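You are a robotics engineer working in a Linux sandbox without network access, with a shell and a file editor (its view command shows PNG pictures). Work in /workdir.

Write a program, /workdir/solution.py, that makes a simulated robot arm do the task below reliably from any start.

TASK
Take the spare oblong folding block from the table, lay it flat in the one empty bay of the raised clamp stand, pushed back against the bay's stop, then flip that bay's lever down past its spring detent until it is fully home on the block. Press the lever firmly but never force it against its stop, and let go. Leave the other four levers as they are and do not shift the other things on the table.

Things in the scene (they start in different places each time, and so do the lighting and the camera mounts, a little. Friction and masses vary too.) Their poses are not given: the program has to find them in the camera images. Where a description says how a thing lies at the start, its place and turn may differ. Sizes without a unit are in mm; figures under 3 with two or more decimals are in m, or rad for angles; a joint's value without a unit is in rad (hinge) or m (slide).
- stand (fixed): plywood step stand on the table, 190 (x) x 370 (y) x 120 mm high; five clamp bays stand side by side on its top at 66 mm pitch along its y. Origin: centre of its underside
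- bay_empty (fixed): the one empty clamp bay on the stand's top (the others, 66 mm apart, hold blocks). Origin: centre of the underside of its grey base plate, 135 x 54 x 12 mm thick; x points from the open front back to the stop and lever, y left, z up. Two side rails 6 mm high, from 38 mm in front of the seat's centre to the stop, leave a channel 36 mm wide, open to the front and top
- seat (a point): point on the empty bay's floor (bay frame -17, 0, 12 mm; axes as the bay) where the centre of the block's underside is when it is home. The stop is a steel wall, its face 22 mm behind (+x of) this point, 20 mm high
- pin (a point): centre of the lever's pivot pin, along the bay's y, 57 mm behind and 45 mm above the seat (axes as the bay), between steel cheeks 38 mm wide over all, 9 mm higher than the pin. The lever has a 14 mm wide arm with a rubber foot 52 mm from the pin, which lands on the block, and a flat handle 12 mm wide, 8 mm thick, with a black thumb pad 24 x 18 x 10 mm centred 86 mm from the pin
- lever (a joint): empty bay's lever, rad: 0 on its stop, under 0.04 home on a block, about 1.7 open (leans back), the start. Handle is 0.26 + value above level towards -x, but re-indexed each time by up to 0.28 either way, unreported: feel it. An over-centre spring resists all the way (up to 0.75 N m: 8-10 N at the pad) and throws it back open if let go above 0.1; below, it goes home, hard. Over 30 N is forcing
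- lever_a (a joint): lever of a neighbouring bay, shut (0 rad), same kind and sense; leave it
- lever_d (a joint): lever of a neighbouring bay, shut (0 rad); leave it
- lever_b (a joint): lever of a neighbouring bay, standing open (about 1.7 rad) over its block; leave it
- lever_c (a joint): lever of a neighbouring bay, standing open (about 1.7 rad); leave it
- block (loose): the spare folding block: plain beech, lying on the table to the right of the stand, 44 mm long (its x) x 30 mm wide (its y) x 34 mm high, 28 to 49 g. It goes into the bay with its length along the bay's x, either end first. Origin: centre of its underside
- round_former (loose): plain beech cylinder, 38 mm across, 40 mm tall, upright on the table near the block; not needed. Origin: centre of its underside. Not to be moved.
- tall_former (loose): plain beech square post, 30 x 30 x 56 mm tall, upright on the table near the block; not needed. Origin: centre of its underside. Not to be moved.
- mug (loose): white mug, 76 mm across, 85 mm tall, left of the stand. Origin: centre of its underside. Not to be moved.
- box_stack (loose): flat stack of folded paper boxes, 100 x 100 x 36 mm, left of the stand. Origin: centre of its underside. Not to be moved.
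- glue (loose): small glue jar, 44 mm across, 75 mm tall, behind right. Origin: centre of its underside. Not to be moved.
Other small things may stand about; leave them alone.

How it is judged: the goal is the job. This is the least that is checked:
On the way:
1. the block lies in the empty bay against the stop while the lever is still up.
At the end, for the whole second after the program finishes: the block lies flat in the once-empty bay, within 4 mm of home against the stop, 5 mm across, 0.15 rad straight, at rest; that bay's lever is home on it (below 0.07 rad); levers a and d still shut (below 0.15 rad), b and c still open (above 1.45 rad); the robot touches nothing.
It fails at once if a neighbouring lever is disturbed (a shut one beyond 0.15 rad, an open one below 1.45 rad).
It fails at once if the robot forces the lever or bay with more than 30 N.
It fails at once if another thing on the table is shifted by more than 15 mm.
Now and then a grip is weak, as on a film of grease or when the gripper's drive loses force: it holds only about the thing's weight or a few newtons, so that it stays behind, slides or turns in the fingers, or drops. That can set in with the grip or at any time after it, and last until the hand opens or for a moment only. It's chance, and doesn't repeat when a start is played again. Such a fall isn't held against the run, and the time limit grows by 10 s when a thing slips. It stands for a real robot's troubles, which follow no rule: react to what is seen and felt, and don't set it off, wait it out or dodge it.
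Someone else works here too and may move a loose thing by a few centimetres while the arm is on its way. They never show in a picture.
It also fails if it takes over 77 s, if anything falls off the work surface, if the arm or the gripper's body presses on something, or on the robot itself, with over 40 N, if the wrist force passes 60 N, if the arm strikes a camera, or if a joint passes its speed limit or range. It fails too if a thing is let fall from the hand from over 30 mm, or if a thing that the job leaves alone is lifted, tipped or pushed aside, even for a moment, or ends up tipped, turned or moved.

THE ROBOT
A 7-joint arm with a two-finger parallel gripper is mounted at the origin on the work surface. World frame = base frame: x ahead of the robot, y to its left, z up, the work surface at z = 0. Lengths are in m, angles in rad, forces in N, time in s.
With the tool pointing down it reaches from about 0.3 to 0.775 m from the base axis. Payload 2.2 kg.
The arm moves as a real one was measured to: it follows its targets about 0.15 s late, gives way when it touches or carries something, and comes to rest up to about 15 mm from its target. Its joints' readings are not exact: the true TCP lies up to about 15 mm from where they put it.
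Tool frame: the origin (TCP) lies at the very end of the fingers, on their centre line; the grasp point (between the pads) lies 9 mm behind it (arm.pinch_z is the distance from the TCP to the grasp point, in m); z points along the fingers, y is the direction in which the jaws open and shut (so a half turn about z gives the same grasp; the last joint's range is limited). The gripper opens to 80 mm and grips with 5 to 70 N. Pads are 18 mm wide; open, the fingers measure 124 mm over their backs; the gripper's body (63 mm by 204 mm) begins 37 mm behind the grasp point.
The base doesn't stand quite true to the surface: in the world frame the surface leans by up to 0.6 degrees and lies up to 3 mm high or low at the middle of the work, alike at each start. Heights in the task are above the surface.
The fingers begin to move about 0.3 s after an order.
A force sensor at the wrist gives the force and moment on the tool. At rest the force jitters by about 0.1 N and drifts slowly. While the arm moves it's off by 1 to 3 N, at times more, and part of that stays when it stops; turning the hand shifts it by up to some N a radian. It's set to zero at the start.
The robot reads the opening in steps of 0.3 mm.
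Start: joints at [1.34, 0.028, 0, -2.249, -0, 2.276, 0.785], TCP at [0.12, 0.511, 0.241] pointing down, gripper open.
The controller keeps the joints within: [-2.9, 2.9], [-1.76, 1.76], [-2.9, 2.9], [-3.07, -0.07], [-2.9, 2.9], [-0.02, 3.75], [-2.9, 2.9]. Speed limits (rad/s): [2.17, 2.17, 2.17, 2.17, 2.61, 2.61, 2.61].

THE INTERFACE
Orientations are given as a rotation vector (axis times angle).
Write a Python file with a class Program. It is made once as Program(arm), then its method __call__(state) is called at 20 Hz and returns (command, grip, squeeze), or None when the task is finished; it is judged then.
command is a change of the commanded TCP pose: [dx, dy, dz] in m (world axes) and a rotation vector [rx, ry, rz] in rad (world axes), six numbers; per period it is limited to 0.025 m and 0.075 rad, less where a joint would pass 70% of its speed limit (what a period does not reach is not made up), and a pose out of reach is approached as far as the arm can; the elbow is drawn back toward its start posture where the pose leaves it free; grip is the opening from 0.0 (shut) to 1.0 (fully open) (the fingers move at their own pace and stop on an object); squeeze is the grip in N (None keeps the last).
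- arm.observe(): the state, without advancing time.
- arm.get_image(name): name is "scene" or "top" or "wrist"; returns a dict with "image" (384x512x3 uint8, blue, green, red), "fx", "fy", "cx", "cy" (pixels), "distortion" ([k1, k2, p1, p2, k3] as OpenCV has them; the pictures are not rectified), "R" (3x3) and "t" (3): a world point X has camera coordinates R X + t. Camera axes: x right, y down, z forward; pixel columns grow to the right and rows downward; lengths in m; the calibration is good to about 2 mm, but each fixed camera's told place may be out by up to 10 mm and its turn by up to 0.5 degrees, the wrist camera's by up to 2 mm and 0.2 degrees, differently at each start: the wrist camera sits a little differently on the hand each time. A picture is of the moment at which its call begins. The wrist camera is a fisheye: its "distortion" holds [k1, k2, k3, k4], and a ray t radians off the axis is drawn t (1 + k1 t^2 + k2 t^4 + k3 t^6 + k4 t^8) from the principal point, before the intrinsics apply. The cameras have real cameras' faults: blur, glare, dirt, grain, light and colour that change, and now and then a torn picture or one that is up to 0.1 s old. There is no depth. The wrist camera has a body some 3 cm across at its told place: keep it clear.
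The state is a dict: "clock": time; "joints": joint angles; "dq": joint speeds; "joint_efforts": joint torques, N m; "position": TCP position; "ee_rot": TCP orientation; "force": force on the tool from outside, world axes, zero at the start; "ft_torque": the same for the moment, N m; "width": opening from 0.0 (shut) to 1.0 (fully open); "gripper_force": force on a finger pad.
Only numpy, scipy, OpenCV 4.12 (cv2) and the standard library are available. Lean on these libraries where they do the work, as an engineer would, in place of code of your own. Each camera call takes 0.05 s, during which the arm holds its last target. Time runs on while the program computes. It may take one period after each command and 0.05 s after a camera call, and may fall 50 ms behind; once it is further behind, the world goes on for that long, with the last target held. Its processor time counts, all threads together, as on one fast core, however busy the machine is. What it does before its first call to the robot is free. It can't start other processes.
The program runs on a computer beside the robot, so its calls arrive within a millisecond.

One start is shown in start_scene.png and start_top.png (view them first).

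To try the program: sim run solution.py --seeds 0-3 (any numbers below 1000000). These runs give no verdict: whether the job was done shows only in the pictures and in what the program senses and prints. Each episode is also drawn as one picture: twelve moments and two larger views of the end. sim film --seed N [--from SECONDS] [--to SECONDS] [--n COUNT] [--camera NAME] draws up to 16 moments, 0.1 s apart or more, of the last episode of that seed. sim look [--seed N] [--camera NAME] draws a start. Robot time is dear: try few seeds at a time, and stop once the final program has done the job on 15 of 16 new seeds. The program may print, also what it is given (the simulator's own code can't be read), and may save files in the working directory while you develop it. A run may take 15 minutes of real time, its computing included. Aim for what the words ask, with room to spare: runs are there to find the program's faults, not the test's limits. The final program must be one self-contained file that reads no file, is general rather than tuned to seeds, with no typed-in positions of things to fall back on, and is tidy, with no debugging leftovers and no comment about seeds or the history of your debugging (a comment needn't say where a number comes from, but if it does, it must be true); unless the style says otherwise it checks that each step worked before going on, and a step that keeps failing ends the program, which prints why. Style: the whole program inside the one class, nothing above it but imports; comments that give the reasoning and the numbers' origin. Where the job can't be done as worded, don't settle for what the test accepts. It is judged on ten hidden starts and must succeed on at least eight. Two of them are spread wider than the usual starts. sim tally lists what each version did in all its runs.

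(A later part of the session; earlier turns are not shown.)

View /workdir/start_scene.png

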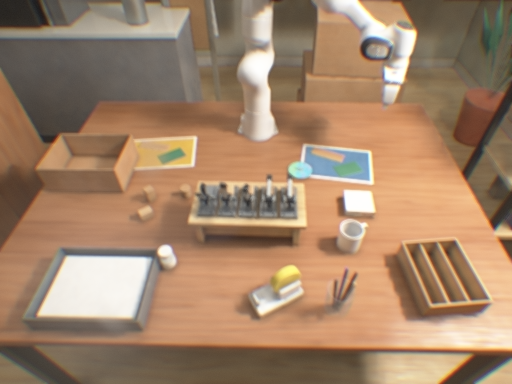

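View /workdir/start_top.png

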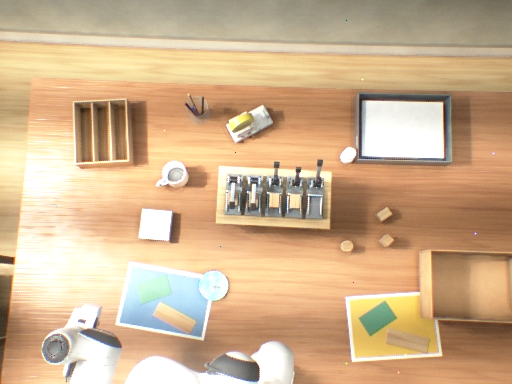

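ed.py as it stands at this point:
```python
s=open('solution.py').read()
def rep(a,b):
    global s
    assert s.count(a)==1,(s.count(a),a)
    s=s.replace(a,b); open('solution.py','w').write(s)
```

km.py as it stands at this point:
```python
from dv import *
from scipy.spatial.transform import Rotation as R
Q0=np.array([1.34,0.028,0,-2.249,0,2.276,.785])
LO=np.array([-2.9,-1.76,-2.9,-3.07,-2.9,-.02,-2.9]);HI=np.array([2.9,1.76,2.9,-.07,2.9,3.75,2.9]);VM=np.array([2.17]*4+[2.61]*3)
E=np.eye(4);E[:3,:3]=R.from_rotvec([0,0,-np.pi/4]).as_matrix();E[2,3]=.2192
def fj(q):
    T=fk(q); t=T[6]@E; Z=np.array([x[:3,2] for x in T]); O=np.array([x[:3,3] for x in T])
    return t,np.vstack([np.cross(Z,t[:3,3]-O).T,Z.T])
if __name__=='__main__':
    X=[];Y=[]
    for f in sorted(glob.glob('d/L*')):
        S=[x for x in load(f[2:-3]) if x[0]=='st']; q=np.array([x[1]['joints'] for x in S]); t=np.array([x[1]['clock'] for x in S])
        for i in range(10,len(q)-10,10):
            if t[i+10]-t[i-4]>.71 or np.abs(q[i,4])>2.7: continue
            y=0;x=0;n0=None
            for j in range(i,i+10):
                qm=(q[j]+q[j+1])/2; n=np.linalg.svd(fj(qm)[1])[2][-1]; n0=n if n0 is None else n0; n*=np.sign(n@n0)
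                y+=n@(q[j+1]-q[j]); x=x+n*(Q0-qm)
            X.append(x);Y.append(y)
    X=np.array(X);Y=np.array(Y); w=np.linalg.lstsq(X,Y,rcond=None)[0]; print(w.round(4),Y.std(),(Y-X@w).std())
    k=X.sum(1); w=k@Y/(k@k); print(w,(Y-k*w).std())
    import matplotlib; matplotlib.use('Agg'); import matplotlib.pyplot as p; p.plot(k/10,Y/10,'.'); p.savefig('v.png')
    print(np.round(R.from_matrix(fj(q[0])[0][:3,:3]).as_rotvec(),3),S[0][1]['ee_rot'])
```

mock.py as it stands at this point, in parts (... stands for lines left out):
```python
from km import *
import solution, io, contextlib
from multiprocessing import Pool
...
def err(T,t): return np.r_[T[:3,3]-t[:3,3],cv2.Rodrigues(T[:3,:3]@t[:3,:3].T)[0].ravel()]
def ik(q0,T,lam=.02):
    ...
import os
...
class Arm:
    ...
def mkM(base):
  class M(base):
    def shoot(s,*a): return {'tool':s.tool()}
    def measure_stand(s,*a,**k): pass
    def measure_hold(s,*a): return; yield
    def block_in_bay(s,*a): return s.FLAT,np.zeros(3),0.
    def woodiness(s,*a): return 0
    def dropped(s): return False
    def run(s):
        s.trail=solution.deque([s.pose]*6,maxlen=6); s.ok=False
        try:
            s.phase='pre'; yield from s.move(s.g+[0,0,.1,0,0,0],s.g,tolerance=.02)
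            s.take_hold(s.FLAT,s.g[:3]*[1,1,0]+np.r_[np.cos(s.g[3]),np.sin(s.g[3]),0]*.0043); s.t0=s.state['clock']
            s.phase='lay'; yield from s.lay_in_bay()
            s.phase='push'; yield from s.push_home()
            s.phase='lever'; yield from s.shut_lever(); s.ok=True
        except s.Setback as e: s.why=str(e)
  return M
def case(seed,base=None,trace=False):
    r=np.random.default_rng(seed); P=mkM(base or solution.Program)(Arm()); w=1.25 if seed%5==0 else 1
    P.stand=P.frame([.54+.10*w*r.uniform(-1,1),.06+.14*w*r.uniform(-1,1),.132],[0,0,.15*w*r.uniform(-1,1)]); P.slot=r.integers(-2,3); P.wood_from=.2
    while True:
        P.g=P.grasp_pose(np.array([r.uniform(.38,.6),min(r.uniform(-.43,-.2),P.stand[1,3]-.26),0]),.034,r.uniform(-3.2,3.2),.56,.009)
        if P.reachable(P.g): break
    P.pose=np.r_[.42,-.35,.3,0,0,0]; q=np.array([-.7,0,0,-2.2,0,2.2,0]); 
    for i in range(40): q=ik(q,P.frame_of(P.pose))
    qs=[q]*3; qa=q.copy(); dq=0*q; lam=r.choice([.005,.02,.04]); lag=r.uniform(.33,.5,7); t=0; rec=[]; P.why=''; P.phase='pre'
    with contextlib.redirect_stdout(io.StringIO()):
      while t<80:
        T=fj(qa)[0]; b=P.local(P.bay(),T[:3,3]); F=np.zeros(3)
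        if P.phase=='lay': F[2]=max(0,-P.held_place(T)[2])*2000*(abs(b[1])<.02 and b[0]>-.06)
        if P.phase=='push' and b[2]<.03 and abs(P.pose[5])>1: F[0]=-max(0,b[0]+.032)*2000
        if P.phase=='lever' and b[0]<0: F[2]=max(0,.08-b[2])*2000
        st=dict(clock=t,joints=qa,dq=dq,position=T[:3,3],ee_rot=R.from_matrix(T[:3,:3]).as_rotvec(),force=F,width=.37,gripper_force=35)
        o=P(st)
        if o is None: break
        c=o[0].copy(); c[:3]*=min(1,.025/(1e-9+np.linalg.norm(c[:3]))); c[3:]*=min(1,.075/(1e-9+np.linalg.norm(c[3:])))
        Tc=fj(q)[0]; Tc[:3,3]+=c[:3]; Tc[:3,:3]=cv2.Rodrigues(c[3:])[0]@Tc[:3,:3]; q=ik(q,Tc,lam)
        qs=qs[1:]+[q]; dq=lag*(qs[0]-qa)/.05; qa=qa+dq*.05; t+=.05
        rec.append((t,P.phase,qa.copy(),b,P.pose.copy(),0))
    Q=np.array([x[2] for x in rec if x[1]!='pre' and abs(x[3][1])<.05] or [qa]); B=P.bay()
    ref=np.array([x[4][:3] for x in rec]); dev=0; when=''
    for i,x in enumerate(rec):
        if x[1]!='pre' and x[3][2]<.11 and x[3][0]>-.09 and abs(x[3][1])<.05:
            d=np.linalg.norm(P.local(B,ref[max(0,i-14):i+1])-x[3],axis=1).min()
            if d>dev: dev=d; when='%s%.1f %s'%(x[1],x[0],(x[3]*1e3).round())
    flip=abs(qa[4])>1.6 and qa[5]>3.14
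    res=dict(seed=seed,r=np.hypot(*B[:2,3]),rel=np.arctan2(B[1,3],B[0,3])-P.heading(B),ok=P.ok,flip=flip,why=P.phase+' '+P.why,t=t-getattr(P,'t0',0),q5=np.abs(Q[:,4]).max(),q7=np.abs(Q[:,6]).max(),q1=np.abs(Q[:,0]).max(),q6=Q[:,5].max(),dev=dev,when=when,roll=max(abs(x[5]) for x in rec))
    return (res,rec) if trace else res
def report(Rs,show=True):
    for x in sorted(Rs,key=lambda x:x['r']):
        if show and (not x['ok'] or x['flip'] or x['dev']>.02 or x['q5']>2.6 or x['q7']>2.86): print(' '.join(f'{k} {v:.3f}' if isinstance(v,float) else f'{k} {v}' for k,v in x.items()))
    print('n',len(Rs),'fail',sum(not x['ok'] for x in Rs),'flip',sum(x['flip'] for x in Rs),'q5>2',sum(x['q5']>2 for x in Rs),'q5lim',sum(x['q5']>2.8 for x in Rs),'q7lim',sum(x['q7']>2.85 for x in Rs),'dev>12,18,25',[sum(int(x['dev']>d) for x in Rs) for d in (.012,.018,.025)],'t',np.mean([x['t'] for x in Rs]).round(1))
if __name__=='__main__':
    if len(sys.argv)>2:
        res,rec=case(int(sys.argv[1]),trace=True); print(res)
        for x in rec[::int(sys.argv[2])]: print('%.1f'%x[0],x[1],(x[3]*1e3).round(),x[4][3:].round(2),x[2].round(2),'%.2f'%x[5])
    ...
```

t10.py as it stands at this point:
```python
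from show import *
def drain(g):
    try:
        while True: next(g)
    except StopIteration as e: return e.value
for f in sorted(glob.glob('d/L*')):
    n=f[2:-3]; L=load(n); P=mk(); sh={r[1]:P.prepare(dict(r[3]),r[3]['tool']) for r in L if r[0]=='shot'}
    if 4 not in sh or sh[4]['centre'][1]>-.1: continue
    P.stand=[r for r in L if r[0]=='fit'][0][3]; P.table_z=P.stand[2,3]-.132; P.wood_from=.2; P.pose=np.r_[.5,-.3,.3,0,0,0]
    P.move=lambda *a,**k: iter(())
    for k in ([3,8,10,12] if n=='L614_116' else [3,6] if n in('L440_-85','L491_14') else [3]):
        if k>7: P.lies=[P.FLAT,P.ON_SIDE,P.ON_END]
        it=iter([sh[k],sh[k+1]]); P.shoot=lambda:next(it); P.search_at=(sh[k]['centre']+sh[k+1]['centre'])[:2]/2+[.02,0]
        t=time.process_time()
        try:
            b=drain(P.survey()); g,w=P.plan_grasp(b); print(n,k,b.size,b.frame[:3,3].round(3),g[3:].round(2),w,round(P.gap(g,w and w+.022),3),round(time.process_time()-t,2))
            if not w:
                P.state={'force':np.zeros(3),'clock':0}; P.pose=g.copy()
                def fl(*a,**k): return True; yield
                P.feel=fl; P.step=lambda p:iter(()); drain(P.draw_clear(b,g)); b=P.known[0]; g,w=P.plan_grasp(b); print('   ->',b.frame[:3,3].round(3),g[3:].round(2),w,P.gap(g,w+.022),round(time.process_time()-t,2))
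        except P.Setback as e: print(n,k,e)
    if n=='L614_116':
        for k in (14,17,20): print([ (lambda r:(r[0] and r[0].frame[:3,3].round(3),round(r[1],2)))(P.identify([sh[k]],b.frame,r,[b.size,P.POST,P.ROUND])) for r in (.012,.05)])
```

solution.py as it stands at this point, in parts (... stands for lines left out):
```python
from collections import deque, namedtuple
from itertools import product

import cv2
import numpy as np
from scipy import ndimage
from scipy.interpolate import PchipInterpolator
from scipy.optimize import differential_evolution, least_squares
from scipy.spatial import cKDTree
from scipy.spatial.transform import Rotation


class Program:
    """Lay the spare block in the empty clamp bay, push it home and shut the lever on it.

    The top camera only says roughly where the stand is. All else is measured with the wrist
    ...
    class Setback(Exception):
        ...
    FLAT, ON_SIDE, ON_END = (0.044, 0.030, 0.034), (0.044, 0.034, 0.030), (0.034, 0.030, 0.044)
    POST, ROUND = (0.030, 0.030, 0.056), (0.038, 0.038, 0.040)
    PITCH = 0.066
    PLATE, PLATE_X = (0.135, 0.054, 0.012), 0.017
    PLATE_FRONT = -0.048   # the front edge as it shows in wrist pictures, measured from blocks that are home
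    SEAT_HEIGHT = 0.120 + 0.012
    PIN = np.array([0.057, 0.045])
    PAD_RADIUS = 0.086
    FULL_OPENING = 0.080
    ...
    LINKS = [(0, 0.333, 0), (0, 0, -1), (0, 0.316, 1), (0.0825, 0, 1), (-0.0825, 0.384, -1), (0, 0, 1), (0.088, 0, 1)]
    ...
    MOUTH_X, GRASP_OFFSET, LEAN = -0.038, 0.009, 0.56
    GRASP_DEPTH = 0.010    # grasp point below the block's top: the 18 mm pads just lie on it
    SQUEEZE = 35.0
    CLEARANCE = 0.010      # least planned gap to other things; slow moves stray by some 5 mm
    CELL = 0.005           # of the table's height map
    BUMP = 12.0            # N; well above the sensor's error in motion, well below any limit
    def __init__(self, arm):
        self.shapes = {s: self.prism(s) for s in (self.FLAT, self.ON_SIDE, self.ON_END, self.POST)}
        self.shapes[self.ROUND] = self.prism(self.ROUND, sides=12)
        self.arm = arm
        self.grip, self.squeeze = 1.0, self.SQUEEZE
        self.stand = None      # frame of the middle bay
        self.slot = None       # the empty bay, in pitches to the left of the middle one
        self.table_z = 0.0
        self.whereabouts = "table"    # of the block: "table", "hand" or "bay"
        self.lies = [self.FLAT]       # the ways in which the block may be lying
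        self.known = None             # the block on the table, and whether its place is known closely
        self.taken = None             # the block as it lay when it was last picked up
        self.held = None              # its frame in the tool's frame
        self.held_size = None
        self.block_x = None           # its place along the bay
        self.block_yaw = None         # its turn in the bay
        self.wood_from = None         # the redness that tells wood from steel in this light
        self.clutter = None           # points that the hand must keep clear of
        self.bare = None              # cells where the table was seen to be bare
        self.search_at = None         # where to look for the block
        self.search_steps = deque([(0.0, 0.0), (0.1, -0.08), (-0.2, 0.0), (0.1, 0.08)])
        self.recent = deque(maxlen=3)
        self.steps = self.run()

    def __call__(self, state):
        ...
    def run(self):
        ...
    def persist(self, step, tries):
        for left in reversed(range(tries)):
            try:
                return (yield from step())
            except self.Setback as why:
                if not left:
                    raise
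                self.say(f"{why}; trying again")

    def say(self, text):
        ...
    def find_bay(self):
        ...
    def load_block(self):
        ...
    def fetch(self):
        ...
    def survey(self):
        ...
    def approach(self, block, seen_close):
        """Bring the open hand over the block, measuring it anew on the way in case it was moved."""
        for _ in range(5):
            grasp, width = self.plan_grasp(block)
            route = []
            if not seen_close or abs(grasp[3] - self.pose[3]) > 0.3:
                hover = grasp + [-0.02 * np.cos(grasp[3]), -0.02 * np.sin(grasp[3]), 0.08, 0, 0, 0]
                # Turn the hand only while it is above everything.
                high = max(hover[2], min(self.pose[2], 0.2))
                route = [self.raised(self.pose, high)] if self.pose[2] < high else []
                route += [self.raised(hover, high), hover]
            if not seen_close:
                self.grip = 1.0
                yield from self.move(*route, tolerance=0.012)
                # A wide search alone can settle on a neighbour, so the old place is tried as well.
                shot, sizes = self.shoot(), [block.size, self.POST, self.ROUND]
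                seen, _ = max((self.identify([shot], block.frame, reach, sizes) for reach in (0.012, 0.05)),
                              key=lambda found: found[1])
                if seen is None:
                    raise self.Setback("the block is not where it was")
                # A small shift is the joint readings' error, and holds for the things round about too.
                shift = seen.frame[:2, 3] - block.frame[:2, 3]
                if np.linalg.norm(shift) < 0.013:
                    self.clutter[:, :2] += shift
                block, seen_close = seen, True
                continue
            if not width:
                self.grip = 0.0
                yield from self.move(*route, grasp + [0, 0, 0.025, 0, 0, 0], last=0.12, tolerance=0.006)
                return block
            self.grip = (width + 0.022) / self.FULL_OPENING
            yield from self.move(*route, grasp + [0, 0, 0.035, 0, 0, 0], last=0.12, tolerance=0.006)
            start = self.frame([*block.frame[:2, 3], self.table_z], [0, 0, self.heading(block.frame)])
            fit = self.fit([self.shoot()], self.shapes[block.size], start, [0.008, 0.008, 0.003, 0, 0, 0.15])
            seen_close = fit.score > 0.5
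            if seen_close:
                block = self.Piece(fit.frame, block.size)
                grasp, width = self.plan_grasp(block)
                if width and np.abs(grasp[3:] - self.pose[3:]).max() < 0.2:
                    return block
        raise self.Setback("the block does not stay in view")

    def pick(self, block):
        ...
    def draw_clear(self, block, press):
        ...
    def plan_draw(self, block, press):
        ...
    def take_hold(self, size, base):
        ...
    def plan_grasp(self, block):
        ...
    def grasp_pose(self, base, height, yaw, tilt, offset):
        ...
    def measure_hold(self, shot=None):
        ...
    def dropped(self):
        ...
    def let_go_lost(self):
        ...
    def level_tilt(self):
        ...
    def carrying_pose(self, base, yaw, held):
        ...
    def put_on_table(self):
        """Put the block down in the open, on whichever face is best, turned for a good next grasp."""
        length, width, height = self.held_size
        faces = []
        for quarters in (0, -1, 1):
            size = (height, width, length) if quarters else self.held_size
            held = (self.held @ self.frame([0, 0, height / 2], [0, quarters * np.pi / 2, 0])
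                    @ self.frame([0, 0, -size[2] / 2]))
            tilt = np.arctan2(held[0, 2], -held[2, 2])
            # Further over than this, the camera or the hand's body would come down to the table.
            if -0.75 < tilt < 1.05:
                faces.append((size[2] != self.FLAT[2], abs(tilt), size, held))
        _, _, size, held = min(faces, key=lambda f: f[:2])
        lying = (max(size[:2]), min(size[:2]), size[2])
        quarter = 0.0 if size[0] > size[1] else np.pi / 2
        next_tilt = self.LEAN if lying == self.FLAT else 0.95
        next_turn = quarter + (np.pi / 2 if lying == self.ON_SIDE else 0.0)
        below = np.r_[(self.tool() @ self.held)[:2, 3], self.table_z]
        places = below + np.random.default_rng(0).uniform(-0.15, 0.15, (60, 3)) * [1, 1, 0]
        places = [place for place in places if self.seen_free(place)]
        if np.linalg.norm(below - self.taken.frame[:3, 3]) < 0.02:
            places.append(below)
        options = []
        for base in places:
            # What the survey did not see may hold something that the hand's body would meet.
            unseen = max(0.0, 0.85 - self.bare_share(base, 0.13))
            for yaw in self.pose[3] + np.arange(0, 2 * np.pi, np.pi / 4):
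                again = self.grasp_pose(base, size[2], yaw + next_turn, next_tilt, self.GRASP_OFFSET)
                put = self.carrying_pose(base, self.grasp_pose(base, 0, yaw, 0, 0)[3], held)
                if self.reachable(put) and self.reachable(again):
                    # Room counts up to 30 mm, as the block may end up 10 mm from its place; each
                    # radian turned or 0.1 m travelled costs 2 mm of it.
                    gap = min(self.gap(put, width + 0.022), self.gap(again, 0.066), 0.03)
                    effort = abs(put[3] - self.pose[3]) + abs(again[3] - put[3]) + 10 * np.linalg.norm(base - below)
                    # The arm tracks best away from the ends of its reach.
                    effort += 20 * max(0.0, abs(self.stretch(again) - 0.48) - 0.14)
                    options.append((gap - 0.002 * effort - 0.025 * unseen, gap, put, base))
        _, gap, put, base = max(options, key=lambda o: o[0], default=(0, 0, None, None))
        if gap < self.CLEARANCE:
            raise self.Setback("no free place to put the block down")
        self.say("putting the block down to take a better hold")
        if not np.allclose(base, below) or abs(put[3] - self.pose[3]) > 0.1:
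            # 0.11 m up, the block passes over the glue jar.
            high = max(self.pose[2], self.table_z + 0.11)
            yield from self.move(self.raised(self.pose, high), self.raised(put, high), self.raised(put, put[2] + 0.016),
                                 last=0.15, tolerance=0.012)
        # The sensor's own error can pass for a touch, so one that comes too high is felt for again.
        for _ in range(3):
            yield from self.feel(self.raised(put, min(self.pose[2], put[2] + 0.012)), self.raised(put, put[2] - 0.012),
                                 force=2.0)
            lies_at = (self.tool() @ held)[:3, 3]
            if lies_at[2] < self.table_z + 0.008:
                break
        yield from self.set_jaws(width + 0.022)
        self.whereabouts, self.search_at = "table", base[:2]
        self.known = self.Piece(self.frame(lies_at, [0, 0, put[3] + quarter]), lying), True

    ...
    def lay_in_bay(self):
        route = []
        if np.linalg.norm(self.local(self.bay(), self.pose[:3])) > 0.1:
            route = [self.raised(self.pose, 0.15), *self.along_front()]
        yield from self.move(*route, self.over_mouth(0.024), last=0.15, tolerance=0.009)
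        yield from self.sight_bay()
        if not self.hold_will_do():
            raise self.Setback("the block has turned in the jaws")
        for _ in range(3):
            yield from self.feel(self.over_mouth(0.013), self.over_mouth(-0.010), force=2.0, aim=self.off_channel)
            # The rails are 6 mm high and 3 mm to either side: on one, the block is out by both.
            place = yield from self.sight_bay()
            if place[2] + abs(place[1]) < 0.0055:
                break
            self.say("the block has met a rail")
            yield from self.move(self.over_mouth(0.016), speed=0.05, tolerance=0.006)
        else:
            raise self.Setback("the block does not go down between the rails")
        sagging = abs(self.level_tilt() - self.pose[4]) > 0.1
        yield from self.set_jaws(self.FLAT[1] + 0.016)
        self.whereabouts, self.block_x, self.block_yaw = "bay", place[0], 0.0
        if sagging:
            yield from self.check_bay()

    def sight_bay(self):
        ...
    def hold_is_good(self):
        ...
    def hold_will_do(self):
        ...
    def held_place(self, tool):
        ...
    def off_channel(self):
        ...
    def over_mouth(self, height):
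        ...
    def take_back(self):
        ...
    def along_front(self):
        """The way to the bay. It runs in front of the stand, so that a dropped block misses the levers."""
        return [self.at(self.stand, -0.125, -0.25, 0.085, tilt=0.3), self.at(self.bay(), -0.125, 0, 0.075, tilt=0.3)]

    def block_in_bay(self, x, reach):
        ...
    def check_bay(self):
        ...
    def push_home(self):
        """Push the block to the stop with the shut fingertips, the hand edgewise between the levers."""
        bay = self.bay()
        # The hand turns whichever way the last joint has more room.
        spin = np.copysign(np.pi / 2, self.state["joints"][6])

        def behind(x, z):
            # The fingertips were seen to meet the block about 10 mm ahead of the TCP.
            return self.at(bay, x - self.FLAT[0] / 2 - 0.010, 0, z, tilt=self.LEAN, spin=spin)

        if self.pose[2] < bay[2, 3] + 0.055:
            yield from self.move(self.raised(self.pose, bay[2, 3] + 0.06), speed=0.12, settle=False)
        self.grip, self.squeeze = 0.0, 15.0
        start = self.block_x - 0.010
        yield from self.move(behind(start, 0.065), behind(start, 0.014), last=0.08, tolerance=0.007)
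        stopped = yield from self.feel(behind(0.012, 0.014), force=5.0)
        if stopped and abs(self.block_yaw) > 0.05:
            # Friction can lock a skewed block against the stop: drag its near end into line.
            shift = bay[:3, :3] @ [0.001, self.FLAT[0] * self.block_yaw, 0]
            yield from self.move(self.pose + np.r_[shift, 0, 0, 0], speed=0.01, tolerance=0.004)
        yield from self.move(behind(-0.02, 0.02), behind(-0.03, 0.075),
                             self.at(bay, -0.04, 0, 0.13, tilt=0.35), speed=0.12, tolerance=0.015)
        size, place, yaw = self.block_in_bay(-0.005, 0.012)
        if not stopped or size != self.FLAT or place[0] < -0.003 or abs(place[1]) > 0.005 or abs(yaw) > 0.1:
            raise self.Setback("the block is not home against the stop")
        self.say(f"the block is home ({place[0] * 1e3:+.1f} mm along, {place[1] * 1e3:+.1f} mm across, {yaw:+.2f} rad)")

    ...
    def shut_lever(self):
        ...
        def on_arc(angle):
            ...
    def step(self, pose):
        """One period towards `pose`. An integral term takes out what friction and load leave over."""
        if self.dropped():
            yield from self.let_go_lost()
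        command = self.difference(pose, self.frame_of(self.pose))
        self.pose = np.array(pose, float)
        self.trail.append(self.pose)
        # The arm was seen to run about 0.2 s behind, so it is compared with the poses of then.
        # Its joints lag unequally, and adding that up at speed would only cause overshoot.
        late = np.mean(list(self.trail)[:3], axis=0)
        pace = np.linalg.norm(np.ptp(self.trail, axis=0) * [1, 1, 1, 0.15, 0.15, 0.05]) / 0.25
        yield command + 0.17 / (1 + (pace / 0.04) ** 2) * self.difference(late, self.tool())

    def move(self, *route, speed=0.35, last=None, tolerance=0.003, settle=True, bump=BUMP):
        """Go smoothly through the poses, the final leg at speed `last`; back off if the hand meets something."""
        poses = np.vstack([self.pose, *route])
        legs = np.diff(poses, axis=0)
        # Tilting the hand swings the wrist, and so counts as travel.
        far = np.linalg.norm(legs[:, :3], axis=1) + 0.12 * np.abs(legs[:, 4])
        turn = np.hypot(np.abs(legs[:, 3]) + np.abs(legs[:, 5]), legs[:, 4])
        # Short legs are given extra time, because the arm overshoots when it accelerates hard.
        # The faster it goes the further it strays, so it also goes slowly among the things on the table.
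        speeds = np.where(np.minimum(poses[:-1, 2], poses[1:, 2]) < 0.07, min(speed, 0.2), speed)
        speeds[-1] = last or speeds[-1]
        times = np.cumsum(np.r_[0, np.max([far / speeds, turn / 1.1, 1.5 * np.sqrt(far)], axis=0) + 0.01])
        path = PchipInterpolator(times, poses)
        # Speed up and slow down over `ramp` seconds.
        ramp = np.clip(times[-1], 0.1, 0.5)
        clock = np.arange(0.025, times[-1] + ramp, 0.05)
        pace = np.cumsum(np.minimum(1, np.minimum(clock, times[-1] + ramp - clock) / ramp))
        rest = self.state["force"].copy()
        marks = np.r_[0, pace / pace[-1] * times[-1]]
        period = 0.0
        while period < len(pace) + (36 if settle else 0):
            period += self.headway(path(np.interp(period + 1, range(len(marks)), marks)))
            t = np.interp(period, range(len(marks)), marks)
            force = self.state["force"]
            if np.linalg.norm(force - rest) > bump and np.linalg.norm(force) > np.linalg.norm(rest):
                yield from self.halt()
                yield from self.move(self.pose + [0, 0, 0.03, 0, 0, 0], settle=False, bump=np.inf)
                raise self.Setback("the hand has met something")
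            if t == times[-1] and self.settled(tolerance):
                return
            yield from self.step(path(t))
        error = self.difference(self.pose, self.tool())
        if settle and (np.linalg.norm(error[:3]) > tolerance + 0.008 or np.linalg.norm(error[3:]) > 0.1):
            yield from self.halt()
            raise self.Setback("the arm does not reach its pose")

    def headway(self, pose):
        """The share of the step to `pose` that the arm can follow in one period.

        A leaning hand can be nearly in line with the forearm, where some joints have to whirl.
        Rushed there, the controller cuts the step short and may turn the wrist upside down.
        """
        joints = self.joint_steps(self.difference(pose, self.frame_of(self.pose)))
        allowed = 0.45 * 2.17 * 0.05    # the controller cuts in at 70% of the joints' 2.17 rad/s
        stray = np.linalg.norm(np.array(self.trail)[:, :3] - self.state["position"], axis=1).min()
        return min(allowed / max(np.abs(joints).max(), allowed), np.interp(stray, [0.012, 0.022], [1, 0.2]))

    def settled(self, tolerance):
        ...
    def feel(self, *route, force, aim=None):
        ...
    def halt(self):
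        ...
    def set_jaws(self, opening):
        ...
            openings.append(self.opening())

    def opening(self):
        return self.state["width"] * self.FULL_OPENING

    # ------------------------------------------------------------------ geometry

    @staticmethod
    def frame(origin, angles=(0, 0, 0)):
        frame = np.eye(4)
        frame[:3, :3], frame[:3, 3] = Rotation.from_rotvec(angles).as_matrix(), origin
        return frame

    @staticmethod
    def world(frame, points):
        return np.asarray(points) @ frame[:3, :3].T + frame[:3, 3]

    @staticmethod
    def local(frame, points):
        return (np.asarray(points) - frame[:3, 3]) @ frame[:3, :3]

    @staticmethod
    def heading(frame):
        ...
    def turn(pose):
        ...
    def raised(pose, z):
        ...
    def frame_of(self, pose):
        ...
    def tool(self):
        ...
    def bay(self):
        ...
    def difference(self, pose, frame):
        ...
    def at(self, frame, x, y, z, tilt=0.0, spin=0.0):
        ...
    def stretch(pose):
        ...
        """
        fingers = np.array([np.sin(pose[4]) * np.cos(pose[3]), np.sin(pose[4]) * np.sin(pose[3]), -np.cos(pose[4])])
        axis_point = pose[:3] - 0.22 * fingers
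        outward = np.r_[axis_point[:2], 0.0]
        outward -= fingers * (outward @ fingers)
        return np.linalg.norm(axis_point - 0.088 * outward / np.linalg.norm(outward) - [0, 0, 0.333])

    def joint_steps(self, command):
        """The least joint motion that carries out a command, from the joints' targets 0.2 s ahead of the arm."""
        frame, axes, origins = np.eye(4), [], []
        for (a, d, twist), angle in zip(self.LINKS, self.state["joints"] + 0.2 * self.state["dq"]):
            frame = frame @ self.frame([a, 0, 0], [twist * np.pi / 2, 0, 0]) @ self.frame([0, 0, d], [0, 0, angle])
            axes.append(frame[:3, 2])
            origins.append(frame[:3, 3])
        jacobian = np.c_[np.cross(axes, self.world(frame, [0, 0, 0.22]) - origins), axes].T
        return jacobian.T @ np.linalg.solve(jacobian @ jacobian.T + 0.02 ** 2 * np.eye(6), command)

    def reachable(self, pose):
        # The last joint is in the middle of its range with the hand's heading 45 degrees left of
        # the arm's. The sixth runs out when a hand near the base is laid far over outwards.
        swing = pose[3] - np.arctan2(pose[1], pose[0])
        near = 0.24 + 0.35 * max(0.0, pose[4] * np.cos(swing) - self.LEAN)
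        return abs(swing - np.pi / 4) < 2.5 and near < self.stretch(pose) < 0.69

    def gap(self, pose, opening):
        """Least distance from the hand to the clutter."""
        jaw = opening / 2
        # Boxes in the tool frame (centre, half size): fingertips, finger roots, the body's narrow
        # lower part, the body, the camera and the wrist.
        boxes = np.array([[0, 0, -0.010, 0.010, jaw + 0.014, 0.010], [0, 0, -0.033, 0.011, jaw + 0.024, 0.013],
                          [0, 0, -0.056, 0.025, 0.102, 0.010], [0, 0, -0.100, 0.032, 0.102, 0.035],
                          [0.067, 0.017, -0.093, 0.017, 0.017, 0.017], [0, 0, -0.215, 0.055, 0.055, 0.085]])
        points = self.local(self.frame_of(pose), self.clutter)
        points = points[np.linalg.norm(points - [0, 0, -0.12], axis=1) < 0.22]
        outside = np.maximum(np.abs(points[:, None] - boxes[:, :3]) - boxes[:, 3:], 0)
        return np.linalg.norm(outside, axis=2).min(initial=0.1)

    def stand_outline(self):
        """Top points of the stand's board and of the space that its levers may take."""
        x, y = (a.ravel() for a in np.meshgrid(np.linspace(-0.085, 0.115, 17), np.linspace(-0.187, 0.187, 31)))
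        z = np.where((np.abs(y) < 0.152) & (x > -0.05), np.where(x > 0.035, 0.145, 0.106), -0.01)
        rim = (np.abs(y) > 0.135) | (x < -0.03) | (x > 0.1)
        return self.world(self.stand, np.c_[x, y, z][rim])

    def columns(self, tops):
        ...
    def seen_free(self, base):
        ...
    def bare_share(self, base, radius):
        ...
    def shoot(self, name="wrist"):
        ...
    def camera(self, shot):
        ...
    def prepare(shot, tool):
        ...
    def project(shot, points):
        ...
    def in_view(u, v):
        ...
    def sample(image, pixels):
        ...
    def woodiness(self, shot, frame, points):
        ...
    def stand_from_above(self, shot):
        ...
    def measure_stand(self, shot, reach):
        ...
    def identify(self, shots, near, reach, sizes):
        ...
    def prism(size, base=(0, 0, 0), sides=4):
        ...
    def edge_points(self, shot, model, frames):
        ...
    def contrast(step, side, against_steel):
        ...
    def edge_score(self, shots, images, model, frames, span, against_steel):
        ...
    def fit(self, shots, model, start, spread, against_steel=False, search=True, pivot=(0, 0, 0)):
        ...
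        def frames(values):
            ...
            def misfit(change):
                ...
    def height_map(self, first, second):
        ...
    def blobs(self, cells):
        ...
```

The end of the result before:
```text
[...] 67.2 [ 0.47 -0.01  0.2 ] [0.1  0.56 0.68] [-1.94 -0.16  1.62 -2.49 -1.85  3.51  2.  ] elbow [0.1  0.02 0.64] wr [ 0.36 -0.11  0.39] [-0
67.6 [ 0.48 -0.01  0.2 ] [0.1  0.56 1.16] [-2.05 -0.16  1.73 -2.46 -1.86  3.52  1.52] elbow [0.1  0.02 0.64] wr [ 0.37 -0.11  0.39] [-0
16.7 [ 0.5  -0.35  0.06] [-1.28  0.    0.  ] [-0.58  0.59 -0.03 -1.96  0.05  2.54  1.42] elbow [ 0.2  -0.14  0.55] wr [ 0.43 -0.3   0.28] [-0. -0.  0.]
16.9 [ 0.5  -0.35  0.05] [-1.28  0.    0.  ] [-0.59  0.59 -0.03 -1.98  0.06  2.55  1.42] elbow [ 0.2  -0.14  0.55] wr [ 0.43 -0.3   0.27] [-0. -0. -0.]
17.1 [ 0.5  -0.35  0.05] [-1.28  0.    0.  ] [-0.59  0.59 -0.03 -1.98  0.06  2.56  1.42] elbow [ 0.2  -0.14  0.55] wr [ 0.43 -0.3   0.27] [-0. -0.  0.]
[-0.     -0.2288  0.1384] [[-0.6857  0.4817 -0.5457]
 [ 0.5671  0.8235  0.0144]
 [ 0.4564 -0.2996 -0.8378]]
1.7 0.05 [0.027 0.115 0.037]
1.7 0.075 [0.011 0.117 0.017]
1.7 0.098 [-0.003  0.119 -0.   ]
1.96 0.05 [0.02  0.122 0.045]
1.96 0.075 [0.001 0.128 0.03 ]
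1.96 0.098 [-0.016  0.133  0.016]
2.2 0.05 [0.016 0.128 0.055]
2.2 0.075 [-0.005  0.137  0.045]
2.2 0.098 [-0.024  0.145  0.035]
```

```bash
cd /workdir && cp solution.py keep/v61.py && cat > e1.py <<'EOF'
from ed import *
rep('''        command = self.difference(pose, self.frame_of(self.pose))
        self.pose = np.array(pose, float)
''','''        before = self.frame_of(self.pose)
        self.sway = self.unwind(self.difference(pose, before))
        command = self.difference(pose, before)
        self.pose = np.array(pose, float)
''')
rep('''    def move(self, *route,''','''    def unwind(self, command):
        """Return the sway (sideways, tilt) that keeps the wrist from turning over during `command`.

        A leaning hand can be nearly in line with the forearm. If it leaves that line on the wrong
        side, the fifth joint ends up half a turn round with the sixth bent backwards. So wherever
        the hand is rising into free space, it sways as brings both joints back.
        """
        fifth, sixth = self.joints_ahead()[4:6]
        excess = np.array([fifth - np.clip(fifth, -self.S5, self.S5), max(0.0, sixth - self.S6)])
        change = -0.2 * self.sway
        if self.may_sway and excess.any():
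            c, s = np.cos(self.pose[3]), np.sin(self.pose[3])
            steps = self.joint_steps(np.c_[command, [0, 0, 0, c, s, 0], [0, 0, 0, s, -c, 0]])[4:6]
            wanted = -np.clip(self.SG * excess, -0.04, 0.04) - steps[:, 0]
            change = np.linalg.lstsq(np.r_[steps[:, 1:], self.SD * np.eye(2)], np.r_[wanted, self.SD * 0.2 * change], rcond=None)[0]
        room = self.may_sway * np.interp(self.state["position"][2] - self.sway_floor, [0.02, 0.10], [0.08, 0.5])
        return self.sway + np.clip(np.clip(self.sway + change, -room, room) - self.sway, -self.SR, self.SR)

    S5, S6, SG, SD, SR, SW, PACE = 0.8, 2.95, 0.15, 0.5, 0.025, 1, 0.45

    def move(self, *route,''')
rep('allowed = 0.45 *','allowed = self.PACE *')
rep('''    @staticmethod
    def turn(pose):
        return Rotation.from_euler("ZYZ", [pose[3], -pose[4], pose[5]]) * Rotation.from_rotvec([np.pi, 0, 0])
''','''    def turn(self, pose):
        return (Rotation.from_euler("ZXY", [pose[3], self.sway[0], -pose[4] - self.sway[1]])
                * Rotation.from_euler("ZX", [pose[5], np.pi]))
''')
rep('''    def joint_steps(self, command):
        """The least joint motion that carries out a command, from the joints' targets 0.2 s ahead of the arm."""
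''','''    def joints_ahead(self):
        """About where the joints' targets are, which run 0.2 s ahead of the arm."""
        return self.state["joints"] + 0.2 * self.state["dq"]

    def joint_steps(self, command):
        """The least joint motion that carries out a command."""
''')
rep('zip(self.LINKS, self.state["joints"] + 0.2 * self.state["dq"])','zip(self.LINKS, self.joints_ahead())')
rep('''        self.stand = None      # frame''','''        self.sway, self.may_sway = np.zeros(2), False
        self.stand = None      # frame''')
rep('''        yield from self.move(behind(-0.02, 0.02), behind(-0.03, 0.075),
                             self.at(bay, -0.04, 0, 0.13, tilt=0.35), speed=0.12, tolerance=0.015)
''','''        self.may_sway, self.sway_floor = self.SW, bay[2, 3]
        yield from self.move(behind(-0.02, 0.02), behind(-0.03, 0.075),
                             self.at(bay, -0.04, 0, 0.13, tilt=0.35), speed=0.12, tolerance=0.015)
        self.may_sway = False
''')
rep('self.sway, self.may_sway = np.zeros(2), False','self.sway, self.may_sway, self.sway_floor = np.zeros(2), False, 0.0')
EOF
python e1.py
python - <<'EOF'
s=open('mock.py').read()
s=s.replace("P.pose.copy(),0))","P.pose.copy(),P.sway.copy()))").replace("'%.2f'%x[5])","x[5].round(2))").replace("roll=max(abs(x[5]) for x in rec)","sway=max(abs(x[5]).max() for x in rec)")
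s=s.replace("np.array([r.uniform(.38,.6),min(r.uniform(-.43,-.2),P.stand[1,3]-.26),0]),.034,r.uniform(-3.2,3.2)","np.array([r.uniform(.33,.55),min(r.uniform(-.43,-.2),P.stand[1,3]-.26),0]),.034,r.uniform(-1.8,1.2)")
s=s.replace(".54+.10*w*r.uniform(-1,1),.06+.14*w*r.uniform(-1,1)",".52+.08*w*r.uniform(-1,1),.04+.12*w*r.uniform(-1,1)")
s=s.replace("dq=0*q;","dq=0*q; flipat='';").replace("        rec.append(","        if not flipat and abs(qa[4])>2 and qa[5]>3.6: flipat='%s%.1f'%(P.phase,t)\n        rec.append(").replace("flip=flip,","flip=flip,at=flipat,")
s=s.replace("x['dev']>.02 or x['q5']>2.6 or x['q7']>2.86)","x['dev']>.035 or x['at'])")
s=s.replace("def case(seed,base=None,trace=False):","def case(*a,**k):\n    return case_(*a,**k)\ndef case_(seed,base=None,trace=False):")
open('mock.py','w').write(s)
EOF
export OMP_NUM_THREADS=1; for p in "SW=0" "SW=1"; do echo $p; P="$p" python mock.py 400 | cut -c1-220; done
```

```text
SW=0
seed 102 r 0.472 rel -0.108 ok False flip True at push18.9 why lever the hand has met something t 21.450 q5 2.880 q7 2.246 q1 2.477 q6 3.730 dev 0.102 when lever23.1 [-30.   0.  75.] sway 0.000
seed 44 r 0.480 rel -0.290 ok False flip True at push21.3 why push the arm does not reach its pose t 27.750 q5 2.786 q7 2.880 q1 2.771 q6 3.729 dev 0.041 when push24.4 [-53.  -1.  91.] sway 0.000
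seed 261 r 0.503 rel -0.134 ok False flip True at push22.1 why push the arm does not reach its pose t 29.750 q5 2.880 q7 2.876 q1 1.891 q6 3.727 dev 0.070 when push24.1 [-79. -50.  96.] sway 0.000
seed 48 r 0.507 rel -0.141 ok False flip True at push20.0 why push the arm does not reach its pose t 28.800 q5 2.879 q7 2.876 q1 2.162 q6 3.728 dev 0.057 when push23.4 [-62.  -8.  78.] sway 0.000
seed 78 r 0.508 rel 0.010 ok False flip True at  why lay the block does not go down between the rails t 25.500 q5 2.221 q7 2.880 q1 2.880 q6 3.293 dev 0.025 when lay13.0 [-35.  11.  33.] sway 0.000
seed 301 r 0.511 rel -0.147 ok False flip True at push23.5 why push the arm does not reach its pose t 31.350 q5 2.879 q7 2.874 q1 2.284 q6 3.727 dev 0.062 when push26.3 [-64. -16.  74.] sway 0.000
seed 189 r 0.519 rel 0.050 ok False flip True at  why lay the block does not go down between the rails t 24.800 q5 2.183 q7 2.880 q1 2.880 q6 3.290 dev 0.024 when lay15.0 [-38.   6.  27.] sway 0.000
seed 304 r 0.525 rel 0.042 ok False flip True at push20.4 why push the arm does not reach its pose t 24.250 q5 2.880 q7 2.114 q1 2.577 q6 3.730 dev 0.027 when push22.0 [-49.  -0. 105.] sway 0.000
seed 153 r 0.592 rel 0.202 ok False flip False at  why pre the arm does not reach its pose t 13.100 q5 0.277 q7 1.491 q1 2.880 q6 3.730 dev 0 when  sway 0.000
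n 400 fail 9 flip 8 q5>2 87 q5lim 5 q7lim 9 dev>12,18,25 [117, 48, 10] t 25.6
SW=1
seed 78 r 0.508 rel 0.010 ok False flip True at  why lay the block does not go down between the rails t 25.500 q5 2.221 q7 2.880 q1 2.880 q6 3.293 dev 0.025 when lay13.0 [-35.  11.  33.] sway 0.000
seed 189 r 0.519 rel 0.050 ok False flip True at  why lay the block does not go down between the rails t 24.800 q5 2.183 q7 2.880 q1 2.880 q6 3.290 dev 0.024 when lay15.0 [-38.   6.  27.] sway 0.000
seed 153 r 0.592 rel 0.202 ok False flip False at  why pre the arm does not reach its pose t 13.100 q5 0.277 q7 1.491 q1 2.880 q6 3.730 dev 0 when  sway 0.000
n 400 fail 3 flip 2 q5>2 82 q5lim 0 q7lim 5 dev>12,18,25 [109, 41, 3] t 26.4
```

```bash
cd /workdir && cat > e1.py <<'EOF'
from ed import *
rep('''-0.25, 0.085, tilt=0.3), self.at(self.bay(), -0.125, 0, 0.075, tilt=0.3)]''','''-0.25, 0.085, tilt=self.T1), self.at(self.bay(), -0.125, 0, 0.075, tilt=self.T2)]''')
rep('''            route = [self.raised(self.pose, 0.15), *self.along_front()]
''','''            route = [self.raised(self.pose, 0.15) - [0, 0, 0, 0, self.T0, 0], *self.along_front()]
''')
rep("    S5, S6,","    T0, T1, T2 = 0, 0.3, 0.3\n    S5, S6,")
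EOF
python e1.py; sed -i "s/'q7lim',/'q1>2,2.5',[sum(int(x['q1']>d) for x in Rs) for d in (2,2.5)],'q7lim',/" mock.py
export OMP_NUM_THREADS=1; for p in "T0=0" "T1=0" "T0=.3 T1=0" "T0=.3 T1=0 T2=.1" "T0=.3 T1=-.15 T2=0.3"; do echo $p; P="$p" python mock.py 400 | cut -c1-220; done
```

```text
T0=0
seed 78 r 0.508 rel 0.010 ok False flip True at  why lay the block does not go down between the rails t 25.500 q5 2.221 q7 2.880 q1 2.880 q6 3.293 dev 0.025 when lay13.0 [-35.  11.  33.] sway 0.000
seed 189 r 0.519 rel 0.050 ok False flip True at  why lay the block does not go down between the rails t 24.800 q5 2.183 q7 2.880 q1 2.880 q6 3.290 dev 0.024 when lay15.0 [-38.   6.  27.] sway 0.000
seed 153 r 0.592 rel 0.202 ok False flip False at  why pre the arm does not reach its pose t 13.100 q5 0.277 q7 1.491 q1 2.880 q6 3.730 dev 0 when  sway 0.000
n 400 fail 3 flip 2 q5>2 82 q5lim 0 q1>2,2.5 [50, 9] q7lim 5 dev>12,18,25 [109, 41, 3] t 26.4
T1=0
seed 153 r 0.592 rel 0.202 ok False flip False at  why pre the arm does not reach its pose t 13.100 q5 0.277 q7 1.491 q1 2.880 q6 3.730 dev 0 when  sway 0.000
n 400 fail 1 flip 0 q5>2 52 q5lim 0 q1>2,2.5 [44, 4] q7lim 0 dev>12,18,25 [103, 37, 5] t 26.7
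T0=.3 T1=0
seed 153 r 0.592 rel 0.202 ok False flip False at  why pre the arm does not reach its pose t 13.100 q5 0.277 q7 1.491 q1 2.880 q6 3.730 dev 0 when  sway 0.000
n 400 fail 1 flip 0 q5>2 43 q5lim 0 q1>2,2.5 [46, 5] q7lim 0 dev>12,18,25 [104, 40, 7] t 26.5
T0=.3 T1=0 T2=.1
seed 153 r 0.592 rel 0.202 ok False flip False at  why pre the arm does not reach its pose t 13.100 q5 0.277 q7 1.491 q1 2.880 q6 3.730 dev 0 when  sway 0.000
n 400 fail 1 flip 0 q5>2 75 q5lim 0 q1>2,2.5 [16, 3] q7lim 1 dev>12,18,25 [72, 26, 5] t 26.6
T0=.3 T1=-.15 T2=0.3
seed 104 r 0.565 rel 0.005 ok False flip True at  why push the arm does not reach its pose t 21.750 q5 2.137 q7 2.551 q1 2.880 q6 3.481 dev 0.043 when push16.0 [-85. -42.  23.] sway 0.000
seed 153 r 0.592 rel 0.202 ok False flip False at  why pre the arm does not reach its pose t 13.100 q5 0.277 q7 1.491 q1 2.880 q6 3.730 dev 0 when  sway 0.000
n 400 fail 2 flip 1 q5>2 38 q5lim 0 q1>2,2.5 [56, 6] q7lim 0 dev>12,18,25 [106, 46, 8] t 26.6
```

```bash
cd /workdir && cat > t12.py <<'EOF'
from km import *
D=[]
for f in sorted(glob.glob('d/L*')):
    for x in [x for x in load(f[2:-3]) if x[0]=='st'][::15]:
        if x[1]['position'][2]<.07:
            T=fk(x[1]['joints']); t=fj(x[1]['joints'])[0]; D.append((t,T[4],x[1]['joints']))
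print(len(D))
for th in (.8,1.,1.2,1.4,1.57):
  for sl in (0,1.5):
    E_=[]
    for t,T5,q in D:
        z=t[:3,2]; a=t[:3,3]-.22*z; o=np.r_[a[:2],0]; r=np.linalg.norm(o); o/=r; h=th+sl*(r-.5); f=o*np.sin(h)-[0,0,np.cos(h)]
        left=np.cross(f,z); left/=np.linalg.norm(left); e=np.cross(z,left); B=a-.088*e+.075*left
        E_.append(np.linalg.norm(B-(T5[:3,3]+.075*T5[:3,1])))
    print(th,sl,(np.percentile(E_,[50,80,95,100])*1e3).round())
EOF
python t12.py
```

```text
272
0.8 0 [  6.  30.  77. 179.]
0.8 1.5 [  5.  25.  76. 164.]
1.0 0 [  6.  34.  99. 183.]
1.0 1.5 [  7.  37.  91. 180.]
1.2 0 [  6.  45. 114. 185.]
1.2 1.5 [ 15.  45. 109. 184.]
1.4 0 [ 13.  60. 126. 186.]
1.4 1.5 [ 23.  56. 122. 185.]
1.57 0 [ 20.  66. 134. 187.]
1.57 1.5 [ 29.  64. 131. 186.]
```

```bash
cd /workdir && cat >> t12.py <<'EOF'
print()
for th in (.5,.6,.7,.8):
  for sl in (0,1.5,2.5):
    E_=[]
    for t,T5,q in D:
        z=t[:3,2]; a=t[:3,3]-.22*z; o=np.r_[a[:2],0]; r=np.linalg.norm(o); o/=r; h=th+sl*(r-.5); f=o*np.sin(h)-[0,0,np.cos(h)]
        left=np.cross(f,z); left/=np.linalg.norm(left); e=np.cross(z,left); B=a-.088*e+.075*left
        E_.append(np.linalg.norm(B-(T5[:3,3]+.075*T5[:3,1])))
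    print(th,sl,(np.percentile(E_,[50,80,95,100])*1e3).round())
seen=set()
for t,T5,q in D:
    z=t[:3,2]; a=t[:3,3]-.22*z; o=np.r_[a[:2],0]; r=np.linalg.norm(o); o/=r; h=.85; f=o*np.sin(h)-[0,0,np.cos(h)]
    left=np.cross(f,z); left/=np.linalg.norm(left); e=np.cross(z,left); B=a-.088*e+.075*left; Bt=T5[:3,3]+.075*T5[:3,1]
    k=tuple((t[:2,3]*30).round())
    if np.linalg.norm(B-Bt)>.03 and k not in seen: seen.add(k); print(t[:3,3].round(2),'out %.2f lat %.2f'%(z@o,np.cross(o,z)[2]),q.round(2),(Bt-t[:3,3]).round(3),(Bt-B).round(3))
EOF
python t12.py | tail -n +13
```

```text
0.5 0 [  9.  48.  81. 141.]
0.5 1.5 [  6.  30. 115. 169.]
0.5 2.5 [  4.  21. 122. 193.]
0.6 0 [  6.  40.  79. 137.]
0.6 1.5 [  4.  23.  88. 151.]
0.6 2.5 [  4.  20. 108. 179.]
0.7 0 [  5.  32.  72. 172.]
0.7 1.5 [  5.  22.  56. 131.]
0.7 2.5 [  6.  25.  84. 162.]
0.8 0 [  6.  30.  77. 179.]
0.8 1.5 [  5.  25.  76. 164.]
0.8 2.5 [  6.  26.  62. 142.]
[ 0.47 -0.37  0.06] out 0.23 lat 0.49 [-0.95  0.55  0.25 -2.12  1.11  2.75 -1.27] [-0.038  0.034  0.243] [ 0.028 -0.029  0.011]
[ 0.36 -0.37  0.07] out 0.27 lat 0.47 [-1.28  0.4   0.47 -2.36  1.4   2.86 -1.43] [-0.026  0.018  0.246] [ 0.031 -0.062  0.017]
[ 0.41 -0.29  0.07] out 0.31 lat -0.40 [ 0.27  0.53 -0.92 -2.44 -1.2   3.16  2.88] [-0.139  0.104  0.177] [-0.021 -0.058  0.029]
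[ 0.42 -0.3   0.06] out 0.33 lat -0.42 [ 0.37  0.69 -1.   -2.44 -0.95  3.28  2.69] [-0.139  0.125  0.163] [-0.017 -0.039  0.021]
[ 0.57 -0.46  0.06] out -0.04 lat 0.54 [-1.18  1.04  0.53 -1.35  0.15  2.25 -0.94] [-0.08   0.02   0.234] [-0.03   0.011 -0.01 ]
[ 0.43 -0.23  0.06] out 0.23 lat 0.48 [-0.54  0.36  0.02 -2.4   1.51  2.71 -1.57] [-0.02   0.     0.247] [ 0.053 -0.054  0.016]
[ 0.61 -0.22  0.06] out 0.48 lat 0.22 [-0.72  0.7   0.48 -2.03  1.    3.24 -0.68] [-0.063  0.096  0.22 ] [ 0.047 -0.018  0.028]
[ 0.48 -0.19  0.05] out 0.53 lat 0.05 [ 0.44  0.56 -0.67 -2.3   2.29  2.86 -1.21] [-0.012  0.055  0.241] [ 0.124 -0.088  0.09 ]
[ 0.49 -0.2   0.04] out 0.55 lat 0.05 [ 0.53  0.67 -0.76 -2.28  2.34  2.78 -1.18] [-0.017  0.061  0.239] [ 0.123 -0.083  0.094]
[ 0.39 -0.15  0.05] out 0.16 lat 0.23 [-1.    0.32  0.68 -2.69  0.9   3.13 -0.84] [-0.014  0.078  0.235] [ 0.057 -0.009  0.013]
[ 0.4  -0.16  0.04] out 0.20 lat 0.23 [-1.09  0.41  0.75 -2.66  0.81  3.22 -0.84] [-0.025  0.082  0.233] [ 0.05  -0.008  0.013]
[ 0.38 -0.16  0.04] out 0.28 lat 0.44 [-1.55  0.62  0.81 -2.8  -0.28  3.45 -0.2 ] [-0.138  0.069  0.194] [-0.058  0.006 -0.033]
```

```bash
cd /workdir && cat > e1.py <<'EOF'
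from ed import *
rep('''-0.25, 0.085, tilt=self.T1), self.at(self.bay(), -0.125, 0, 0.075, tilt=self.T2)]''','''-0.25, 0.085), self.at(self.bay(), -0.125, 0, 0.075, tilt=0.1)]''')
rep('''        """The way to the bay. It runs in front of the stand, so that a dropped block misses the levers."""''',
'''        """The way to the bay. It runs in front of the stand, so that a dropped block misses the levers.

        The hand hangs straight here: leaning, it would draw the upper arm through the vertical.
        """''')
rep('''            route = [self.raised(self.pose, 0.15) - [0, 0, 0, 0, self.T0, 0], *self.along_front()]
''','''            corner, front = self.along_front()
            route = [*self.way_over(corner, 0.15), front]
''')
rep("    T0, T1, T2 = 0, 0.3, 0.3\n","")
rep('''                hover = grasp + [-0.02 * np.cos(grasp[3]), -0.02 * np.sin(grasp[3]), 0.08, 0, 0, 0]
                # Turn the hand only while it is above everything.
                high = max(hover[2], min(self.pose[2], 0.2))
                route = [self.raised(self.pose, high)] if self.pose[2] < high else []
                route += [self.raised(hover, high), hover]
''','''                hover = grasp + [-0.02 * np.cos(grasp[3]), -0.02 * np.sin(grasp[3]), 0.08, 0, 0, 0]
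                route = self.way_over(hover, max(hover[2], min(self.pose[2], 0.2)))
''')
rep('''            high = max(self.pose[2], self.table_z + 0.11)
            yield from self.move(self.raised(self.pose, high), self.raised(put, high), self.raised(put, put[2] + 0.016),
                                 last=0.15, tolerance=0.012)
''','''            route = self.way_over(self.raised(put, put[2] + 0.016), max(self.pose[2], self.table_z + 0.11))
            yield from self.move(*route, last=0.15, tolerance=0.012)
''')
rep('''    def gap(self, pose, opening):
        """Least distance from the hand to the clutter."""
''','''    def way_over(self, goal, least):
        """A route to `goal` that travels and turns at the least height, from `least` up, where nothing is in the way."""
        for height in np.arange(least, 0.34, 0.03):
            start, end = (self.raised(pose, max(pose[2], height)) for pose in (self.pose, goal))
            gaps = [self.gap(pose, self.opening()) for pose in np.linspace(start, end, 12)]
            # Fast moves stray by up to 20 mm, but the hand starts and ends where it has to.
            if min(gaps) >= min(0.025, gaps[0], gaps[-1]) - 0.002 and min(gaps) > self.CLEARANCE:
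                break
        return [start] * int(self.pose[2] < height) + [end] * int(goal[2] < height) + [goal]

    def gap(self, pose, opening):
        """Least distance from the hand and the wrist to the clutter."""
''')
old=s[s.index("        points = self.local(self.frame_of(pose), self.clutter)"):s.index("    def stand_outline")]
rep(old,'''        tool = self.frame_of(pose)
        points = self.clutter[np.linalg.norm(self.clutter - self.world(tool, [0, 0, -0.12]), axis=1) < 0.25]
        outside = np.maximum(np.abs(self.local(tool, points)[:, None] - boxes[:, :3]) - boxes[:, 3:], 0)
        # The forearm ends in a fork that bulges 0.13 m to the left of the wrist: three balls stand
        # for it. Its slope over the table is fitted to the joint readings.
        axis_point = self.world(tool, [0, 0, -0.22])
        radius = np.linalg.norm(axis_point[:2])
        slope = 0.7 + 1.5 * (radius - 0.5)
        forearm = np.r_[axis_point[:2] / radius * np.sin(slope), -np.cos(slope)]
        left = np.cross(forearm, tool[:3, 2])
        left /= np.linalg.norm(left)
        wrist = axis_point - 0.088 * np.cross(tool[:3, 2], left)
        balls = wrist + [0 * left, 0.075 * left, 0.075 * left - 0.06 * forearm]
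        return min(np.linalg.norm(outside, axis=2).min(initial=0.1), cdist(points, balls).min(initial=1) - 0.055)

''')
rep("from scipy.spatial.transform","from scipy.spatial.distance import cdist\nfrom scipy.spatial.transform")
rep("the body, the camera and the wrist.","the body, the camera and the last link.")
# settle the unwinding constants
old=s[s.index("        fifth, sixth = self.joints_ahead()[4:6]"):s.index("    def move(self")]
rep(old,'''        change, room = -0.2 * self.sway, 0.0
        if self.rising:
            # Between the levers there is room for very little; 0.1 m above the seat, for plenty.
            room = np.interp(self.state["position"][2] - self.stand[2, 3], [0.02, 0.10], [0.08, 0.5])
            fifth, sixth = self.joints_ahead()[4:6]
            excess = np.array([fifth - np.clip(fifth, -0.8, 0.8), max(0.0, sixth - 2.95)])
            if excess.any():
                c, s = np.cos(self.pose[3]), np.sin(self.pose[3])
                steps = self.joint_steps(np.c_[command, [0, 0, 0, c, s, 0], [0, 0, 0, s, -c, 0]])[4:6]
                wanted = -np.clip(0.15 * excess, -0.04, 0.04) - steps[:, 0]
                change = np.linalg.lstsq(np.r_[steps[:, 1:], 0.5 * np.eye(2)], np.r_[wanted, 0.1 * change], rcond=None)[0]
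        return self.sway + np.clip(np.clip(self.sway + change, -room, room) - self.sway, -0.025, 0.025)

''')
rep("allowed = self.PACE *","allowed = 0.45 *")
rep("self.may_sway, self.sway_floor = self.SW, bay[2, 3]","self.rising = True")
rep("        self.may_sway = False\n","        self.rising = False\n")
rep("        self.sway, self.may_sway, self.sway_floor = np.zeros(2), False, 0.0\n","""        self.sway = np.zeros(2)       # of the hand from its pose, for the wrist's sake
        self.rising = False           # whether the hand is on its way up from the bay
""")
rep('''                self.say(f"{why}; trying again")
''','''                self.say(f"{why}; trying again")
                self.rising = False
''')
rep('''        self.stand = None      # frame of the middle bay
        self.slot = None       # the''','''        self.stand = None             # frame of the middle bay
        self.slot = None              # the''')
EOF
python e1.py; python t10.py; sed -i "s/P.wood_from=.2$/P.wood_from=.2; P.clutter=P.columns(P.stand_outline())/" mock.py;  OMP_NUM_THREADS=1 python mock.py 300 | cut -c1-220
```

```text
L440_-85 3 (0.044, 0.03, 0.034) [ 0.522 -0.372  0.003] [1.47 0.3  0.  ] 0.0 0.017 1.68
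[  0.0 s] drawing the block into the open
seed 153 r 0.592 rel 0.202 ok False flip False at  why pre the arm does not reach its pose t 13.100 q5 0.277 q7 1.491 q1 2.880 q6 3.730 dev 0 when  sway 0.000
n 300 fail 1 flip 0 q5>2 58 q5lim 0 q1>2,2.5 [24, 3] q7lim 1 dev>12,18,25 [62, 21, 3] t 26.8
Traceback (most recent call last):
  File "/workdir/e1.py", line 63, in <module>
    rep(old,'''        change, room = -0.2 * self.sway, 0.0
    ~~~^^^^^^^^^^^^^^^^^^^^^^^^^^^^^^^^^^^^^^^^^^^^^^^^^^^^
  File "/workdir/ed.py", line 4, in rep
    assert s.count(a)==1,(s.count(a),a)
           ^^^^^^^^^^^^^
AssertionError: (0, '        fifth, sixth = self.joints_ahead()[4:6]\n        excess = np.array([fifth - np.clip(fifth, -self.S5, self.S5), max(0.0, sixth - self.S6)])\n        change = -0.2 * self.sway\n        if self.may_sway and excess.any():\n            c, s = np.cos(self.pose[3]), np.sin(self.pose[3])\n            steps = self.joint_steps(np.c_[command, [0, 0, 0, c, s, 0], [0, 0, 0, s, -c, 0]])[4:6]\n            wanted = -np.clip(self.SG * excess, -0.04, 0.04) - steps[:, 0]\n            change = np.linalg.lstsq(np.r_[steps[:, 1:], self.SD * np.eye(2)], np.r_[wanted, self.SD * 0.2 * change], rcond=None)[0]\n        room = self.may_sway * np.interp(self.state["position"][2] - self.sway_floor, [0.02, 0.10], [0.08, 0.5])\n        return self.sway + np.clip(np.clip(self.sway + change, -room, room) - self.sway, -self.SR, self.SR)\n\n    T0, T1, T2 = 0, 0.3, 0.3\n    S5, S6, SG, SD, SR, SW, PACE = 0.8, 2.95, 0.15, 0.5, 0.025, 1, 0.45\n\n')
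Traceback (most recent call last):
  File "/workdir/t10.py", line 20, in <module>
    P.feel=fl; P.step=lambda p:iter(()); drain(P.draw_clear(b,g)); b=P.known[0]; g,w=P.plan_grasp(b); print('   ->',b.frame[:3,3].round(3),g[3:].round(2),w,P.gap(g,w+.022),round(time.process_time()-t,2))
                                         ~~~~~^^^^^^^^^^^^^^^^^^^
  File "/workdir/t10.py", line 4, in drain
    while True: next(g)
                ~~~~^^^
  File "/workdir/solution.py", line 273, in draw_clear
    if self.state["position"][2] < top - 0.008:
       ~~~~~~~~~~^^^^^^^^^^^^
KeyError: 'position'
```

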